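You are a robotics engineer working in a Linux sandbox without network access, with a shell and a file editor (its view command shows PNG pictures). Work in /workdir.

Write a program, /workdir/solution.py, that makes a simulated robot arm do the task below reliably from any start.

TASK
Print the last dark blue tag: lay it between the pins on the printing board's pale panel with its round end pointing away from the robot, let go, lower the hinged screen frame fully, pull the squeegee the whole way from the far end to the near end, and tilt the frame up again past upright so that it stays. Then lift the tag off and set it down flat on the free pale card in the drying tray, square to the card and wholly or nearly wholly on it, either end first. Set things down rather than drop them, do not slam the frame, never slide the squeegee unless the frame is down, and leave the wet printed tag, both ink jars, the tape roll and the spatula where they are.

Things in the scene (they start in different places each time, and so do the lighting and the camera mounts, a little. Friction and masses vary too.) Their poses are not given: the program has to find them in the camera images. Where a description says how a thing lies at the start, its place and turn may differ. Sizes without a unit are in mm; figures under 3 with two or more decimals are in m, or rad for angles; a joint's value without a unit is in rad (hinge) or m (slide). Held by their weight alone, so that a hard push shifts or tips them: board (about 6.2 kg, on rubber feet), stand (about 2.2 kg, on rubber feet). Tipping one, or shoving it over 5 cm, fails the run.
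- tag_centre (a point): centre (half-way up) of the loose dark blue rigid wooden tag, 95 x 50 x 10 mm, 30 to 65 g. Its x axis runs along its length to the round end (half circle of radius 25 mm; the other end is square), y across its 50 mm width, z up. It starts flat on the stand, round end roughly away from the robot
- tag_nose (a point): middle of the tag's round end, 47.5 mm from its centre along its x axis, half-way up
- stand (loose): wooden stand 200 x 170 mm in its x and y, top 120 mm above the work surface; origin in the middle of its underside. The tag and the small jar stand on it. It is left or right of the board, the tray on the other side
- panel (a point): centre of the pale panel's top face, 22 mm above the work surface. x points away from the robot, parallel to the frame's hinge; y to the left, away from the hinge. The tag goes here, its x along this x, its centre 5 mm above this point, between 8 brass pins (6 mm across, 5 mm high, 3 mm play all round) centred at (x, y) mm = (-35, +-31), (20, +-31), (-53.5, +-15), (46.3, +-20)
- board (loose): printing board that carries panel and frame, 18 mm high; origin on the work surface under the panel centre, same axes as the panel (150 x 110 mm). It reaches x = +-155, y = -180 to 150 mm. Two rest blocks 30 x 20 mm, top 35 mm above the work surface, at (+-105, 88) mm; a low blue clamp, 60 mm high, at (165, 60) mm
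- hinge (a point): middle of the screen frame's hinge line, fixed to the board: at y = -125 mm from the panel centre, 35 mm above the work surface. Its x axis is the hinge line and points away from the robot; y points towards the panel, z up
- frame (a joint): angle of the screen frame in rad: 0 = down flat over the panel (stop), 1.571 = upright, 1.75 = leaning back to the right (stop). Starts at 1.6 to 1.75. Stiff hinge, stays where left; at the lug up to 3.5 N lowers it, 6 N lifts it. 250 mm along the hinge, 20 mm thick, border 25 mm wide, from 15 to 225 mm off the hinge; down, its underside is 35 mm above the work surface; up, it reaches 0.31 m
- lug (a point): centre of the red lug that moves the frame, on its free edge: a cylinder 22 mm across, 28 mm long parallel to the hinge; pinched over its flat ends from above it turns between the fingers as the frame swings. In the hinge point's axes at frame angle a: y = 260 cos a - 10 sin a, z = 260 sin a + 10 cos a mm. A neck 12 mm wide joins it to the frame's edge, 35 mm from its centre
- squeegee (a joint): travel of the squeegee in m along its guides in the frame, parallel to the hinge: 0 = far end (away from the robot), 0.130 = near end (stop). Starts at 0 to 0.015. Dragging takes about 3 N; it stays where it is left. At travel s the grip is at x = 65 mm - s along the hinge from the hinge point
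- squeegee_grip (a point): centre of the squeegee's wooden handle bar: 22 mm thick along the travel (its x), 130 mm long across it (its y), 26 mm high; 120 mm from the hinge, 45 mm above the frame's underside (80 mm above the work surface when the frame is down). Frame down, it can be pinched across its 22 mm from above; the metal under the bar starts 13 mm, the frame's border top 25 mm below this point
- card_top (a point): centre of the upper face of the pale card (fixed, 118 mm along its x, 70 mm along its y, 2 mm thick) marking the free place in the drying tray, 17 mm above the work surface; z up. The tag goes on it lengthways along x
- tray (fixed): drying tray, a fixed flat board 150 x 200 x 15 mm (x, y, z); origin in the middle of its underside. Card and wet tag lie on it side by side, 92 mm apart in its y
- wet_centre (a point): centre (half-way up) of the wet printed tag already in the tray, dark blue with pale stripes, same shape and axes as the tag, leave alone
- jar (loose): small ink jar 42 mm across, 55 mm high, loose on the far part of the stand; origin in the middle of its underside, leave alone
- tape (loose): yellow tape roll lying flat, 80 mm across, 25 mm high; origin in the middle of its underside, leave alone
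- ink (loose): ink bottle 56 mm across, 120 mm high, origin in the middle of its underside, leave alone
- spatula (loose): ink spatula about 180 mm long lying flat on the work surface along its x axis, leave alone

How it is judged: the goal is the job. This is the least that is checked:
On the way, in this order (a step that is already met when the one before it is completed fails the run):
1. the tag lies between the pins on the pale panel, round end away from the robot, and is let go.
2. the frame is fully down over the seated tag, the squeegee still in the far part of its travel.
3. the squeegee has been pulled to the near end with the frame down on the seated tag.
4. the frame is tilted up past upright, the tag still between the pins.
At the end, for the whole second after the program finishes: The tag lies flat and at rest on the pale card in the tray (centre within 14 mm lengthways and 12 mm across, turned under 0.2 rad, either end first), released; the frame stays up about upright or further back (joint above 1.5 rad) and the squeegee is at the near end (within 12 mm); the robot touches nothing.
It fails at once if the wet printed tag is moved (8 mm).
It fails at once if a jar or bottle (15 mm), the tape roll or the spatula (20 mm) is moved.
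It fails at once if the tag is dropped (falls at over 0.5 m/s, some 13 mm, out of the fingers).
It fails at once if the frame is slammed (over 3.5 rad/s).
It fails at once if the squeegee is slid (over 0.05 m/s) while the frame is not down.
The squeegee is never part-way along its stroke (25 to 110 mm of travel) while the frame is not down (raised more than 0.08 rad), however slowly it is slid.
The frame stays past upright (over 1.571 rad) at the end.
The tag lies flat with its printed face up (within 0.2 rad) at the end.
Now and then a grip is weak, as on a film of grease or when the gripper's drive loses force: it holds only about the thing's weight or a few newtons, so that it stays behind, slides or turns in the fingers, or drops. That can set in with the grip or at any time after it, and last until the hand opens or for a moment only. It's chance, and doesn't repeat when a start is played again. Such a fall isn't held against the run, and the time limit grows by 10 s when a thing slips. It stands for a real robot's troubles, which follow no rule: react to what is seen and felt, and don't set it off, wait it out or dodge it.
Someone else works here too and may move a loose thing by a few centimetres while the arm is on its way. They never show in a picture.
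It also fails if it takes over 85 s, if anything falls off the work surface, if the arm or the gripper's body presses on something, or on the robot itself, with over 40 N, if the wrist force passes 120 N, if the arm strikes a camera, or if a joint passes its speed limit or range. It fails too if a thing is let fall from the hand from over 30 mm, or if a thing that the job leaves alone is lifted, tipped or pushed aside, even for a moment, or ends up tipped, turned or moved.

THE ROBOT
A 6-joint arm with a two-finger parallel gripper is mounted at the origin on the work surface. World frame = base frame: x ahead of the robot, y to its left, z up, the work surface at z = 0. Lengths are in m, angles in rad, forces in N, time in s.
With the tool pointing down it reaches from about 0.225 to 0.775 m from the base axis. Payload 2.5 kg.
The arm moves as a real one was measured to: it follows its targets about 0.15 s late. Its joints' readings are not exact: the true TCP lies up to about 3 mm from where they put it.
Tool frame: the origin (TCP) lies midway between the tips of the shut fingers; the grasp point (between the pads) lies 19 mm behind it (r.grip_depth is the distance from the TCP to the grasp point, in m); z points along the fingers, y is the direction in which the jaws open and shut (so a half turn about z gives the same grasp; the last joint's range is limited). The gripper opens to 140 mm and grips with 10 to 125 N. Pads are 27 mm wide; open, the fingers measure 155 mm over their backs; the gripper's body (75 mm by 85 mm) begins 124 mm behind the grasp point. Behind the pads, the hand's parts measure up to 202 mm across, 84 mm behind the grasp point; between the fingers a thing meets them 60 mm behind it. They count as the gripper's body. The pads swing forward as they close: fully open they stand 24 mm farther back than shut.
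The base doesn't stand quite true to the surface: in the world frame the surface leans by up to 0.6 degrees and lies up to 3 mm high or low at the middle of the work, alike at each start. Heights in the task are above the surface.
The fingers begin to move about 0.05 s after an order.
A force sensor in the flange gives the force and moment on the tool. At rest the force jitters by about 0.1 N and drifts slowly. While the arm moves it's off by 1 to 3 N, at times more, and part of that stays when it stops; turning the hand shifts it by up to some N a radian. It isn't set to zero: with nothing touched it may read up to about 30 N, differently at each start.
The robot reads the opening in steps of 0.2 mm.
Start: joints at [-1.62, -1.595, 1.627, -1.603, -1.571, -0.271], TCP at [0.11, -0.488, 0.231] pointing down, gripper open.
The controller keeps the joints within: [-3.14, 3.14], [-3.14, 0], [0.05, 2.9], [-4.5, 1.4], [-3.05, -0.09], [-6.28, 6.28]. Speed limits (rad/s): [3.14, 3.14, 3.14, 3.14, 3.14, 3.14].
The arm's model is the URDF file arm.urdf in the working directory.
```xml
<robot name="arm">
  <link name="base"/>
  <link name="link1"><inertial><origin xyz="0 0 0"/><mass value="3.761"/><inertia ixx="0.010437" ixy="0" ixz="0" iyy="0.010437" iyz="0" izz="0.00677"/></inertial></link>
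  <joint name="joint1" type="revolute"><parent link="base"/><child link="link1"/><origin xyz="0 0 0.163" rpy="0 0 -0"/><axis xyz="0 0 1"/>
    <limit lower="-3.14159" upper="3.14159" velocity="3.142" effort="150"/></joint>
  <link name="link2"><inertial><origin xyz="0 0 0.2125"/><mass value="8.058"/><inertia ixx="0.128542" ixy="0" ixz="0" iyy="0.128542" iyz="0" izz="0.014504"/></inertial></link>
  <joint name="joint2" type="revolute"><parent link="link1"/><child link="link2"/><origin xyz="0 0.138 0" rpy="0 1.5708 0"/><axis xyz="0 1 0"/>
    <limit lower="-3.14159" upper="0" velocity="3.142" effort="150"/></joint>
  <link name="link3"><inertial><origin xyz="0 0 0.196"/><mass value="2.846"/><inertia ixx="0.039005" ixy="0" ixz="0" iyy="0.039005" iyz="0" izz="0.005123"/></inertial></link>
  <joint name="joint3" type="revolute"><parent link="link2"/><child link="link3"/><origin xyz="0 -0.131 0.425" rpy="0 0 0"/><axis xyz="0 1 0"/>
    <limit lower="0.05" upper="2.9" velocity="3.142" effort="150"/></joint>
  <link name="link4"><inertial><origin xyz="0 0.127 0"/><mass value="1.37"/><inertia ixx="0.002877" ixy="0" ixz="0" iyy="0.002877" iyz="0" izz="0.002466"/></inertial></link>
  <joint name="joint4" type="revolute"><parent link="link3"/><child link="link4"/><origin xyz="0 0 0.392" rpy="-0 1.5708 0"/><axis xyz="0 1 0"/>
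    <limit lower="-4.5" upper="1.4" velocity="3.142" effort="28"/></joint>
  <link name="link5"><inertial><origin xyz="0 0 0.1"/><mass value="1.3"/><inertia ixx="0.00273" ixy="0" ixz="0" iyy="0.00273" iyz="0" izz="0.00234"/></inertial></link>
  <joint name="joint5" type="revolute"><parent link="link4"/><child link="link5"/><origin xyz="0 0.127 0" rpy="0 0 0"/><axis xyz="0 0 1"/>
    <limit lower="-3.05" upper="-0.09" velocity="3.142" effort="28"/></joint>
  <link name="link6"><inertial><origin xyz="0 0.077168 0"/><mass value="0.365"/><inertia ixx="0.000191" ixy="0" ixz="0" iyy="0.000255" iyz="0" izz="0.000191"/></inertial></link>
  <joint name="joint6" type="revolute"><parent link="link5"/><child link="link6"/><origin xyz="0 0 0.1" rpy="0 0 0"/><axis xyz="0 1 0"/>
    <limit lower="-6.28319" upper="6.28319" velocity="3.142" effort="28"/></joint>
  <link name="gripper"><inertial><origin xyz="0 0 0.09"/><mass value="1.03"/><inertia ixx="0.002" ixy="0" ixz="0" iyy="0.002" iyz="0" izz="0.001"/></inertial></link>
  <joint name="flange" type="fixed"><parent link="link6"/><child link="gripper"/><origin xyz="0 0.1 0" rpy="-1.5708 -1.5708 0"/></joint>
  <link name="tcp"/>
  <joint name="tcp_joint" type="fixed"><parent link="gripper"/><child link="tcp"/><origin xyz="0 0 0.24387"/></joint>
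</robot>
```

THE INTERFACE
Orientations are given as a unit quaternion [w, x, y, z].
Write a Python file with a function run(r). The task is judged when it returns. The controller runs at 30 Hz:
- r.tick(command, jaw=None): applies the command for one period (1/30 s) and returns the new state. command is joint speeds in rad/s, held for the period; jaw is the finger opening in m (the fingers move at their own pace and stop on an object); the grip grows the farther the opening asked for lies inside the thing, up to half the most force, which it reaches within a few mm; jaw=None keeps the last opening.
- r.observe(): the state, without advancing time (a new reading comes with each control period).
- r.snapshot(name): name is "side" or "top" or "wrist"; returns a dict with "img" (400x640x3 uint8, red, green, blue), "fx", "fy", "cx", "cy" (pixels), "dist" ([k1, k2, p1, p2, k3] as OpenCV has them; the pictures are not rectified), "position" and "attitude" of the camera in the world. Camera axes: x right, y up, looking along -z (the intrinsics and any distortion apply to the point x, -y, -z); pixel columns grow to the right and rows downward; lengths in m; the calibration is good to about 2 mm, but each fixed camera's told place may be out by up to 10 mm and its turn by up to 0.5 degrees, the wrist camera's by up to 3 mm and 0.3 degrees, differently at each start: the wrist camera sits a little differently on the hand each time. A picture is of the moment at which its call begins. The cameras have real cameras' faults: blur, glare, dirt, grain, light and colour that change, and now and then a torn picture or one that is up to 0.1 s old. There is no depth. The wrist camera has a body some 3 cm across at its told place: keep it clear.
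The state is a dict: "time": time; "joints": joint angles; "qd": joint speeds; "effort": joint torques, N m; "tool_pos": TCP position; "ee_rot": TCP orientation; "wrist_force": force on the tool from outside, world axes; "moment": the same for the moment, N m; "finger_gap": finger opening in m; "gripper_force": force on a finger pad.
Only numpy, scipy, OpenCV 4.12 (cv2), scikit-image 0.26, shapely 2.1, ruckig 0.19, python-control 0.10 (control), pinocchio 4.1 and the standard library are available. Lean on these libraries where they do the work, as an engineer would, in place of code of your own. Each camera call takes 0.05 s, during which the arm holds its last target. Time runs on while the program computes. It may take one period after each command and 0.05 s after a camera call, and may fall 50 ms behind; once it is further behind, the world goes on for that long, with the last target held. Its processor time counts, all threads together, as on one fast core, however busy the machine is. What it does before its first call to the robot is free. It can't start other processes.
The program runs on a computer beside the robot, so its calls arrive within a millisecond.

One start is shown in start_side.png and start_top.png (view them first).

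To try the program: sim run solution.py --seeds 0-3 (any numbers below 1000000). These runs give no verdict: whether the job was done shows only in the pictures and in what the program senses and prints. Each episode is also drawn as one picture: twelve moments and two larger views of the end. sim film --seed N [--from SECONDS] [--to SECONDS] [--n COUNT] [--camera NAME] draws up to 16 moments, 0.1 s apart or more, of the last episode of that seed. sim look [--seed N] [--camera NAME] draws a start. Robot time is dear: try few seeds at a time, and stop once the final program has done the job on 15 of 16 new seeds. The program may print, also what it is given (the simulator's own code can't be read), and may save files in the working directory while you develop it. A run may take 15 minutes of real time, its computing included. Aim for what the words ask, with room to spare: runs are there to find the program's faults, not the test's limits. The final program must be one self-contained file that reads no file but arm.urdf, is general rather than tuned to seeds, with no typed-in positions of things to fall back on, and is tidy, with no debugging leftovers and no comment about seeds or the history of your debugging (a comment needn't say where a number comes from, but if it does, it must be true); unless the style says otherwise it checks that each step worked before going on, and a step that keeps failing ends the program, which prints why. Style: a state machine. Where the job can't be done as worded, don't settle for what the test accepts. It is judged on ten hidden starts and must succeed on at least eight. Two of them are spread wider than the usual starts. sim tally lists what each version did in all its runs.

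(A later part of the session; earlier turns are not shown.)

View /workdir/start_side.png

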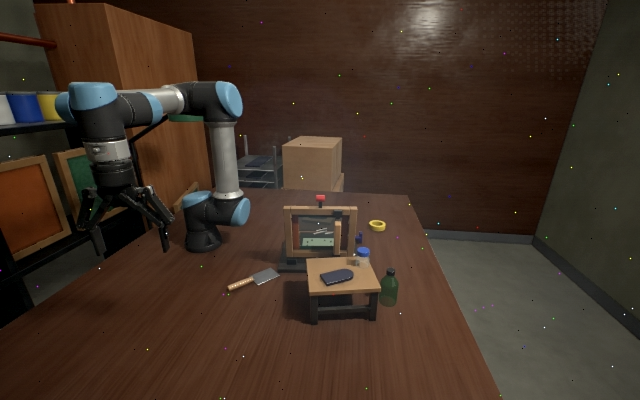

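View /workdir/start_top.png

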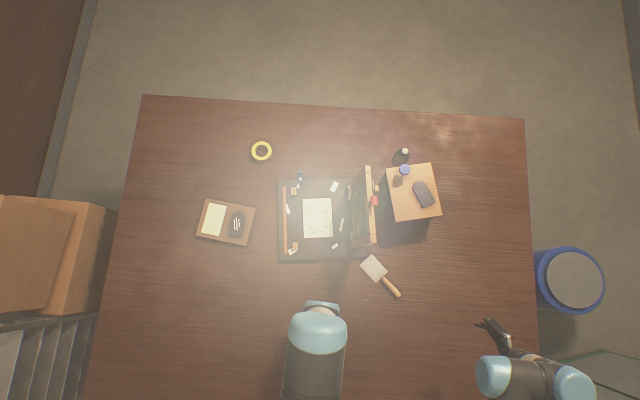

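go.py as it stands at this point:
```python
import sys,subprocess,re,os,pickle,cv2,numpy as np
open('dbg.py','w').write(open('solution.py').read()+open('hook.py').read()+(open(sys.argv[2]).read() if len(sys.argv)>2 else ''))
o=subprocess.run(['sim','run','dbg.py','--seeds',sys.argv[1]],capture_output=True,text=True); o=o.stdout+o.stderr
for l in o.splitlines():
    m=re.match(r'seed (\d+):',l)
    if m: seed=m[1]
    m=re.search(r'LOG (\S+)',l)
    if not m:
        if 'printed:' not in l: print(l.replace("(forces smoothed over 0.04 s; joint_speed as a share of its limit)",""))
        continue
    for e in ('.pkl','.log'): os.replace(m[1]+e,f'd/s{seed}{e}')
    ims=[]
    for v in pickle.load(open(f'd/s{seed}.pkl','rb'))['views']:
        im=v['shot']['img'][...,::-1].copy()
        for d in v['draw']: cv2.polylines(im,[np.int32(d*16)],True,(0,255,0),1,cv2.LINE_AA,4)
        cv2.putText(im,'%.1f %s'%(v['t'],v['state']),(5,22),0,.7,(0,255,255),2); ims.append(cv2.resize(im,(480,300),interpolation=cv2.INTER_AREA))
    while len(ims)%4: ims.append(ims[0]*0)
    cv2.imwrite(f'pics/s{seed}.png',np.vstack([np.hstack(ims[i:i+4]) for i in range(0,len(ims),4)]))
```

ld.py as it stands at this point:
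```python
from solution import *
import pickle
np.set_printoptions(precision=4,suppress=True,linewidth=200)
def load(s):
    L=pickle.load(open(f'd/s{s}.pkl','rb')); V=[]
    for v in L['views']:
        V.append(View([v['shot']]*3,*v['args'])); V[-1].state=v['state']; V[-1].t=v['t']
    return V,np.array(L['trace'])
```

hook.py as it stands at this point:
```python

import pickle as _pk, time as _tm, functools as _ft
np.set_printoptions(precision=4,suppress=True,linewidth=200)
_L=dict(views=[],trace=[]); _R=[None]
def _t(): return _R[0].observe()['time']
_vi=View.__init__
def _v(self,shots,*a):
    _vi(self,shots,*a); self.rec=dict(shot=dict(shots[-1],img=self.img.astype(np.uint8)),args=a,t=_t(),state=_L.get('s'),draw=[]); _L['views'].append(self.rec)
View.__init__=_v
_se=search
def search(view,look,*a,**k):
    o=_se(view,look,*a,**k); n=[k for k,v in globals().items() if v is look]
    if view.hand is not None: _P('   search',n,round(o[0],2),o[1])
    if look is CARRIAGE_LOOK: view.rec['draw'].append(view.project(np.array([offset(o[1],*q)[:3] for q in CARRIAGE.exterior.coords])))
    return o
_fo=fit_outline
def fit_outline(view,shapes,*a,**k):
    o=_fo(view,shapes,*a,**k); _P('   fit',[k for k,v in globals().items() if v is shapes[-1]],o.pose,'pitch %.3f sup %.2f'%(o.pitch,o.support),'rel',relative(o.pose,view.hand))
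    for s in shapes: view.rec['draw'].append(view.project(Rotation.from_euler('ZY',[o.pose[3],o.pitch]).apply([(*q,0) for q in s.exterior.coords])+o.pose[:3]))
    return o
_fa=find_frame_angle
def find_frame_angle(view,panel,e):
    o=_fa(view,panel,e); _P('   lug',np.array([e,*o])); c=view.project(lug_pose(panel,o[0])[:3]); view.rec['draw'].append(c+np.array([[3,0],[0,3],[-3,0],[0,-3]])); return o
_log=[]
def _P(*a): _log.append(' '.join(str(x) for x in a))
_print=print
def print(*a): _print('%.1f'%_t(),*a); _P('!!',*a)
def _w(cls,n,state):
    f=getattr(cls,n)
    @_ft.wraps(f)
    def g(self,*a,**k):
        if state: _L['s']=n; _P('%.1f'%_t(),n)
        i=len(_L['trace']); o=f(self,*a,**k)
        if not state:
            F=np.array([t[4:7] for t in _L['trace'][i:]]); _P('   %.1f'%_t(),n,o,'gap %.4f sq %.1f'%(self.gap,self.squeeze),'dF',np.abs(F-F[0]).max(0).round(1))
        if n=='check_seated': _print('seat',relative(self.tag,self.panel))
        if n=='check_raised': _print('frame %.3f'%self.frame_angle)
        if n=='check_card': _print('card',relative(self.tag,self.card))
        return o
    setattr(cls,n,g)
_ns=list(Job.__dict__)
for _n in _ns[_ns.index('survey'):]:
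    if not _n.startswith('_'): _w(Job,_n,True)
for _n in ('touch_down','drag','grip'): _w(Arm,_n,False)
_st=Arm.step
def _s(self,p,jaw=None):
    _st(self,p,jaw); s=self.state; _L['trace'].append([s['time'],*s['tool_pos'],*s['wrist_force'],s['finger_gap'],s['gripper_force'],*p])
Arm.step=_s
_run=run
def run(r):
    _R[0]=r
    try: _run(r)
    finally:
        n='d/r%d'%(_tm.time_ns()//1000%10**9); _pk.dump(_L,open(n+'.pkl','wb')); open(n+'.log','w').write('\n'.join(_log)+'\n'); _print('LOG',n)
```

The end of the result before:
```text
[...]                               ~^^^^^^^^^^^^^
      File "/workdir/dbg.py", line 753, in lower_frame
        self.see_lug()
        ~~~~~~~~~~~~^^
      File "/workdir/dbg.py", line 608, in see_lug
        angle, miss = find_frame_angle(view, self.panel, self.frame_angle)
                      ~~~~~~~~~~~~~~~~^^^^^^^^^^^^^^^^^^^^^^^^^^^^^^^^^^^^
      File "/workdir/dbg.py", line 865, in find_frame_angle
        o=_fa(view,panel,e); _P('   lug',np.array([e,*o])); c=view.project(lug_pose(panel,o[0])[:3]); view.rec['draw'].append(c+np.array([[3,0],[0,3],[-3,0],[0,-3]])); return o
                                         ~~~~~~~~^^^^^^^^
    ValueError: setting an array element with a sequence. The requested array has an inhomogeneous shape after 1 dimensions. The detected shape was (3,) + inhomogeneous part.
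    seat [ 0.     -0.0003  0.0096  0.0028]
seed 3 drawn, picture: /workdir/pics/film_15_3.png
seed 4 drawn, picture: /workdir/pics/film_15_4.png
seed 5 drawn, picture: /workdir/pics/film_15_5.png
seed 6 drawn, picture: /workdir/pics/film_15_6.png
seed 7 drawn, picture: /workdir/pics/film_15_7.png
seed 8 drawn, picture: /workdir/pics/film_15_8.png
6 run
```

```bash
cd /workdir; sed -i 's/np.array(\[e,\*o\])/np.array([e,o[0],*o[1]])/' hook.py; for s in 3 4; do grep -A30 lay_on_panel d/s$s.log | grep -v search; done; python3 go.py 3-6
```

```text
7.1 lay_on_panel
   fit ['TAG'] [0.5641 0.1093 0.0919 0.    ] pitch 0.011 sup 1.00 rel [ 0.0041 -0.0007  0.0099  0.    ]
   fit ['TAG'] [0.564  0.1092 0.092  0.    ] pitch 0.000 sup 1.00 rel [ 0.0041 -0.0008  0.01    0.    ]
   fit ['PANEL'] [ 0.5835  0.1054  0.022  -0.0117] pitch 0.000 sup 1.00 rel [ 0.0235 -0.0046 -0.06   -0.0117]
   fit ['TAG'] [ 0.5836  0.1064  0.0479 -0.0117] pitch 0.013 sup 0.97 rel [ 0.0043  0.0002  0.0099 -0.    ]
   fit ['TAG'] [ 0.5835  0.1063  0.048  -0.0117] pitch 0.000 sup 0.97 rel [ 0.0042  0.0001  0.01   -0.    ]
   fit ['PANEL'] [ 0.5837  0.1061  0.0224 -0.0119] pitch 0.000 sup 1.00 rel [ 0.0044 -0.0001 -0.0156 -0.0002]
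   14.1 touch_down None gap 0.0464 sq 62.1 dF [ 1.7  0.6 12. ]
14.5 check_seated
   fit ['PANEL'] [ 0.5833  0.1059  0.0222 -0.0115] pitch 0.000 sup 1.00 rel [ 0.0445 -0.0003 -0.0701  0.0003]
   fit ['TAG'] [ 0.5823  0.106   0.0326 -0.0182] pitch 0.001 sup 0.80 rel [ 0.0435 -0.0002 -0.0596 -0.0064]
15.8 lower_frame
   fit ['PANEL'] [ 0.5853  0.1021  0.0222 -0.0106] pitch -0.000 sup 1.00 rel [ 0.1862 -0.0769 -0.3278 -1.5691]
8.0 lay_on_panel
   fit ['TAG'] [0.511  0.027  0.0918 0.0556] pitch 0.003 sup 1.00 rel [ 0.0059 -0.0008  0.0098  0.    ]
   fit ['TAG'] [0.511  0.027  0.092  0.0556] pitch 0.000 sup 1.00 rel [ 0.006  -0.0008  0.0099  0.0001]
   fit ['PANEL'] [0.5629 0.0316 0.0218 0.0837] pitch 0.000 sup 1.00 rel [ 0.058   0.0009 -0.0603  0.0281]
   fit ['TAG'] [0.5626 0.0325 0.0476 0.0837] pitch -0.025 sup 0.95 rel [0.0059 0.     0.0098 0.0001]
   fit ['TAG'] [0.5629 0.0325 0.0477 0.0836] pitch -0.000 sup 0.95 rel [ 0.0062  0.0001  0.0099 -0.    ]
   fit ['PANEL'] [0.5639 0.033  0.0218 0.0842] pitch 0.000 sup 1.00 rel [ 0.0072  0.0004 -0.016   0.0006]
   13.5 touch_down None gap 0.0457 sq 68.0 dF [ 3.3  0.6 16.6]
13.9 check_seated
   fit ['PANEL'] [0.5631 0.0327 0.0215 0.0836] pitch 0.000 sup 1.00 rel [ 0.0445 -0.     -0.0703 -0.0003]
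   fit ['TAG'] [0.5617 0.0324 0.031  0.0823] pitch -0.001 sup 1.00 rel [ 0.0431 -0.0002 -0.0608 -0.0016]
15.2 lower_frame
   fit ['PANEL'] [0.5639 0.0292 0.0215 0.0844] pitch -0.000 sup 1.00 rel [ 0.1865 -0.0754 -0.3285 -1.5692]
seed 3: ran (66.27 s, 2.05 s of it while the program computed)
  peaks : {'wrist_N': 19.38, 'joint_speed': 0.71}; upsets: ['board was moved 25 mm at 9.7 s']
    seat [-0.0009  0.0007  0.0104 -0.0085]
    frame 1.690
    50.4 pick_tag: no firm grip on the tag; trying again
    54.7 pick_tag: no firm grip on the tag; trying again
    card [-0.0014  0.0001  0.0105 -0.0019]
    65.0 The tag is printed and lies on the card.
seed 4: ran (62.16 s, 1.96 s of it while the program computed)
  peaks : {'wrist_N': 18.39, 'joint_speed': 0.7}
    seat [-0.0009 -0.0001  0.0095 -0.0014]
    frame 1.688
    49.4 pick_tag: no firm grip on the tag; trying again
    card [0.0003 0.0008 0.0096 0.0005]
    60.9 The tag is printed and lies on the card.
seed 5: ran (63.16 s, 1.93 s of it while the program computed)
  peaks : {'wrist_N': 35.19, 'joint_speed': 0.58}
    seat [-0.0006 -0.0003  0.0097 -0.0086]
    frame 1.684
    50.0 pick_tag: no firm grip on the tag; trying again
    card [-0.0004 -0.0009  0.0107 -0.0056]
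    61.9 The tag is printed and lies on the card.
seed 6: ran (58.97 s, 1.88 s of it while the program computed)
  peaks : {'wrist_N': 22.81, 'joint_speed': 0.57}
    seat [ 0.0001 -0.      0.0098 -0.0003]
    frame 1.692
    card [ 0.0003 -0.0006  0.0113 -0.0014]
    57.7 The tag is printed and lies on the card.
seed 3 drawn, picture: /workdir/pics/film_19_3.png
seed 4 drawn, picture: /workdir/pics/film_19_4.png
seed 5 drawn, picture: /workdir/pics/film_19_5.png
seed 6 drawn, picture: /workdir/pics/film_19_6.png
4 run
```

```bash
cd /workdir; grep -E "^[0-9!]|lug|grip|drag|touch" d/s3.log d/s5.log -h;  grep -E "grip|touch" d/s[46].log; python3 -c "
from ld import *
V,T=load(3); print(T[(T[:,0]>48.6)&(T[:,0]<50.)][:,[0,3,4,5,6,7,8,11]]);print(T[(T[:,0]>53.3)&(T[:,0]<54.)][:,[0,3,4,5,6,7,8,11]])"
```

```text
0.0 survey
0.6 approach_tag
2.5 pick_tag
   5.7 touch_down None gap 0.0681 sq 2.0 dF [ 3.5  4.  16.8]
   6.7 grip True gap 0.0464 sq 61.7 dF [2.2 3.1 8.5]
7.0 lay_on_panel
   13.8 touch_down None gap 0.0455 sq 68.2 dF [ 3.   1.3 17.3]
14.2 check_seated
15.6 lower_frame
   lug [ 1.72    1.704   0.0047 -0.0003  0.0013]
   20.2 grip True gap 0.0264 sq 35.9 dF [4.4 0.5 4.9]
   24.4 drag (np.float64(-0.01728455119739939), True) gap 0.0264 sq 40.6 dF [ 7.5  8.5 17. ]
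24.8 pull_squeegee
   28.7 grip True gap 0.0197 sq 43.8 dF [1.9 0.9 5.3]
   31.3 drag (np.float64(0.12926287941201023), True) gap 0.0197 sq 43.0 dF [18.7  5.2 12.1]
31.7 check_stroke
33.1 raise_frame
   35.6 grip True gap 0.0264 sq 36.3 dF [ 9.9  1.3 10.6]
   38.6 drag (np.float64(1.72), True) gap 0.0262 sq 35.8 dF [13.   7.2 12.4]
39.0 check_raised
   lug [ 1.72    1.69    0.0048 -0.0001  0.0013]
40.3 find_card
42.9 return_to_tag
45.2 pick_tag
   48.5 touch_down None gap 0.0681 sq 1.9 dF [ 7.3  1.  16.9]
   49.5 grip False gap 0.0500 sq 2.7 dF [0.9 1.5 6.6]
!! pick_tag: no firm grip on the tag; trying again
50.4 pick_tag
   52.8 touch_down None gap 0.0681 sq 1.3 dF [ 6.2  1.3 16.5]
   53.8 grip False gap 0.0495 sq 9.3 dF [0.9 1.4 6.2]
!! pick_tag: no firm grip on the tag; trying again
54.7 pick_tag
   57.1 touch_down None gap 0.0681 sq 2.2 dF [ 8.   1.6 18.7]
   58.1 grip True gap 0.0464 sq 61.6 dF [1.2 1.5 6.9]
58.5 lay_on_card
   63.3 touch_down None gap 0.0464 sq 62.3 dF [ 3.2  1.8 22.5]
63.7 check_card
!! The tag is printed and lies on the card.
0.0 survey
0.6 approach_tag
3.8 pick_tag
   6.6 touch_down None gap 0.0681 sq 1.1 dF [ 3.7  2.5 11.2]
   7.5 grip True gap 0.0464 sq 61.7 dF [3.5 1.9 8.4]
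7.9 lay_on_panel
   13.3 touch_down None gap 0.0464 sq 62.1 dF [ 2.2  0.7 12.2]
13.7 check_seated
15.0 lower_frame
   lug [ 1.72    1.75    0.0029 -0.0001  0.0007]
   20.1 grip True gap 0.0264 sq 35.9 dF [4.  0.5 5.2]
   24.6 drag (np.float64(-0.031047321089686778), True) gap 0.0264 sq 42.5 dF [ 8.6 11.  18.1]
25.0 pull_squeegee
   28.9 grip True gap 0.0197 sq 44.0 dF [2.5 0.6 6.4]
   31.8 drag (np.float64(0.13162558006853342), True) gap 0.0197 sq 43.2 dF [16.1  4.5 11.9]
32.2 check_stroke
33.5 raise_frame
   36.0 grip True gap 0.0264 sq 36.0 dF [35.   2.9 28.2]
   39.1 drag (np.float64(1.72), True) gap 0.0262 sq 35.7 dF [13.5  5.7 12.7]
39.5 check_raised
   lug [ 1.72    1.684   0.0025 -0.0003  0.0007]
40.8 find_card
42.7 return_to_tag
45.1 pick_tag
   48.2 touch_down None gap 0.0681 sq 2.2 dF [ 8.3  0.8 19.2]
   49.2 grip False gap 0.0484 sq 28.3 dF [1.3 0.7 8.9]
!! pick_tag: no firm grip on the tag; trying again
50.0 pick_tag
   52.3 touch_down None gap 0.0681 sq 3.1 dF [10.3  1.4 24. ]
   53.3 grip True gap 0.0464 sq 61.6 dF [1.4 0.6 8.1]
53.7 lay_on_card
   60.2 touch_down None gap 0.0464 sq 62.0 dF [ 1.1  1.5 11.7]
60.6 check_card
!! The tag is printed and lies on the card.
d/s4.log:   6.7 touch_down None gap 0.0681 sq 1.5 dF [ 4.2  1.9 12.4]
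d/s4.log:   7.7 grip True gap 0.0464 sq 61.6 dF [2.9 1.1 6. ]
d/s4.log:   13.7 touch_down None gap 0.0464 sq 62.1 dF [ 3.3  0.9 15.4]
d/s4.log:   20.0 grip True gap 0.0264 sq 35.9 dF [3.6 1.  3. ]
d/s4.log:   28.6 grip True gap 0.0197 sq 44.1 dF [1.9 0.8 5.6]
d/s4.log:   35.4 grip True gap 0.0264 sq 36.5 dF [ 8.9  1.4 12. ]
d/s4.log:   47.6 touch_down None gap 0.0681 sq 1.8 dF [ 7.1  1.2 18.3]
d/s4.log:   48.5 grip False gap 0.0500 sq 1.8 dF [1.9 0.8 8.1]
d/s4.log:!! pick_tag: no firm grip on the tag; trying again
d/s4.log:   51.6 touch_down None gap 0.0681 sq 2.4 dF [ 8.4  0.8 21.4]
d/s4.log:   52.6 grip True gap 0.0464 sq 61.6 dF [1.2 0.7 7.3]
d/s4.log:   59.2 touch_down None gap 0.0464 sq 62.0 dF [1.  2.1 9.5]
d/s6.log:   7.2 touch_down None gap 0.0681 sq 2.0 dF [ 5.5  2.7 14.9]
d/s6.log:   8.2 grip True gap 0.0464 sq 61.7 dF [ 5.1  1.6 11.1]
d/s6.log:   13.9 touch_down None gap 0.0464 sq 62.2 dF [ 4.3  1.5 21.8]
d/s6.log:   20.7 grip True gap 0.0264 sq 36.0 dF [9.1 1.1 8.8]
d/s6.log:   29.3 grip True gap 0.0197 sq 43.8 dF [2.2 0.7 6.2]
d/s6.log:   36.2 grip True gap 0.0264 sq 36.3 dF [1.9 0.5 5.4]
d/s6.log:   48.4 touch_down None gap 0.0681 sq 2.6 dF [ 9.6  1.9 22.9]
d/s6.log:   49.4 grip True gap 0.0464 sq 61.7 dF [ 1.4  0.5 11.1]
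d/s6.log:   56.0 touch_down None gap 0.0464 sq 61.9 dF [0.9 2.1 8.9]
[[48.6167  0.0176  6.8878  0.5087  0.9896  0.0681  0.      0.0189]
 [48.65    0.0178  6.9395  0.2553  0.6941  0.0681  0.      0.0198]
 [48.6833  0.0181  7.0457  0.2093  0.3255  0.0681  0.      0.0206]
 [48.7167  0.0186  6.5125  0.8464  0.5083  0.0681  0.      0.021 ]
 [48.75    0.0192  6.8581  0.0695  0.5902  0.0681  0.      0.0211]
 [48.7833  0.0197  7.3573  0.251   0.5136  0.0681  0.      0.0211]
 [48.8167  0.0202  7.225   0.4403  0.7251  0.0681  0.      0.0211]
 [48.85    0.0205  7.4959  0.4047  0.653   0.0668  0.      0.0211]
 [48.8833  0.0208  7.0392  0.5505  0.6212  0.0647  0.      0.0211]
 [48.9167  0.0209  6.6856  0.5413  0.4107  0.0627  0.      0.0211]
 [48.95    0.021   7.1719  0.0994 -0.0737  0.0607  0.      0.0211]
 [48.9833  0.021   7.4123  0.0834  0.7341  0.0587  0.      0.0211]
 [49.0167  0.0211  7.1232 -0.054   0.2353  0.0569  0.      0.0211]
 [49.05    0.0211  7.4705  0.4978  0.2831  0.0549  0.      0.0211]
 [49.0833  0.0211  7.2023  0.2075 -0.0211  0.0529  0.      0.0211]
 [49.1167  0.0211  6.832  -1.2154  0.0643  0.0508  0.0169  0.0211]
 [49.15    0.0211  7.2629  0.1334  3.9231  0.0491 14.5106  0.0211]
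 [49.1833  0.0213  7.8081 -0.4535  4.8143  0.0479 36.0992  0.0211]
 [49.2167  0.0215  6.886  -0.4484  7.1089  0.0466 56.9928  0.0211]
 [49.25    0.0216  6.4149 -0.4379  6.6002  0.0464 61.3727  0.0212]
 [49.2833  0.0216  6.613  -0.3339  6.3178  0.0464 61.3935  0.0213]
 [49.3167  0.0216  6.623  -0.5209  5.4654  0.0464 61.6321  0.0213]
 [49.35    0.0217  7.2586 -0.4293  4.2532  0.0464 61.5683  0.0214]
 [49.3833  0.0216  7.4272 -0.1827  0.8974  0.0482 30.7399  0.0214]
 [49.4167  0.0214  7.3886 -0.1643 -0.1928  0.0493 11.0428  0.0214]
 [49.45    0.0213  7.611   0.0898  0.4373  0.0497  4.1707  0.0214]
 [49.4833  0.0213  7.5114  0.0165  0.6289  0.05    2.7386  0.0214]
 [49.5167  0.0213  7.4915 -0.2351  0.3319  0.05    2.4175  0.0214]
 [49.55    0.0214 -2.087   0.1918 40.2897  0.0473 43.159   0.0214]
 [49.5833  0.0217  7.8383 -0.3073  0.0855  0.0506  0.      0.0214]
 [49.6167  0.0215  7.2098 -0.115   0.3843  0.0524  0.      0.0214]
 [49.65    0.0214  7.6594 -0.0843  0.8421  0.054   0.      0.0214]
 [49.6833  0.0214  7.1735 -0.1726  0.6116  0.0553  0.      0.0214]
 [49.7167  0.0214  7.1992 -0.2009  0.7523  0.0569  0.      0.0214]
 [49.75    0.0214  7.4126 -0.0209  0.6763  0.0598  0.      0.0214]
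 [49.7833  0.0214  7.1164 -0.54    0.6459  0.0665  0.      0.0214]
 [49.8167  0.0214  7.357   0.0198  0.879   0.0679  0.      0.0214]
 [49.85    0.0214  7.0177 -0.247   0.7812  0.0679  0.      0.0214]
 [49.8833  0.0214  7.3535 -0.2428  0.7161  0.0681  0.      0.0214]
 [49.9167  0.0214  7.3117 -0.0749  1.0897  0.0681  0.      0.0216]
 [49.95    0.0214  7.7365 -0.0125  0.5016  0.0681  0.      0.0221]
 [49.9833  0.0215  7.1182 -0.3185  0.0608  0.0681  0.      0.0232]]
[[53.3167  0.0211  7.2663  0.4277  0.2954  0.0569  0.      0.0212]
 [53.35    0.0212  7.2824  0.3088  0.4764  0.0549  0.      0.0212]
 [53.3833  0.0212  7.0379  0.0602  0.1501  0.0529  0.      0.0212]
 [53.4167  0.0212  6.7959 -1.2768  0.2148  0.0508  0.0366  0.0212]
 [53.45    0.0212  6.953   0.0321  4.3685  0.0491 14.5215  0.0212]
 [53.4833  0.0214  7.7238 -0.5419  4.1885  0.0479 36.0458  0.0212]
 [53.5167  0.0216  6.7658 -0.6807  6.6471  0.0466 56.9121  0.0212]
 [53.55    0.0217  6.1083 -0.1825  6.0366  0.0464 61.3907  0.0213]
 [53.5833  0.0217  7.0942  0.168   5.8367  0.0464 61.3937  0.0213]
 [53.6167  0.0217  7.0823 -0.4418  5.0157  0.0464 61.6283  0.0214]
 [53.65    0.0217  7.077  -0.0792  4.4021  0.0464 61.5752  0.0214]
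 [53.6833  0.0217  6.5643 -0.2387 -0.3228  0.0482 30.7445  0.0214]
 [53.7167  0.0215  6.9923 -0.1529 -0.5563  0.0493 12.6716  0.0214]
 [53.75    0.0214  7.2253 -0.0197 -0.3535  0.0495 10.0891  0.0214]
 [53.7833  0.0214  7.194  -0.3664  0.2757  0.0495  9.3473  0.0214]
 [53.8167  0.0214  7.3285 -0.1583 -0.2892  0.0495  9.0651  0.0214]
 [53.85    0.0214 -1.9392  0.4824 35.3215  0.047  46.8765  0.0214]
 [53.8833  0.0218  7.6195 -0.5294 -0.2607  0.0502  0.      0.0214]
 [53.9167  0.0216  7.0599  0.1373 -0.1461  0.052   0.      0.0214]
 [53.95    0.0215  7.245   0.5724  0.4429  0.0535  0.      0.0214]
 [53.9833  0.0215  7.3656  0.2183  0.5291  0.0549  0.      0.0214]]
```

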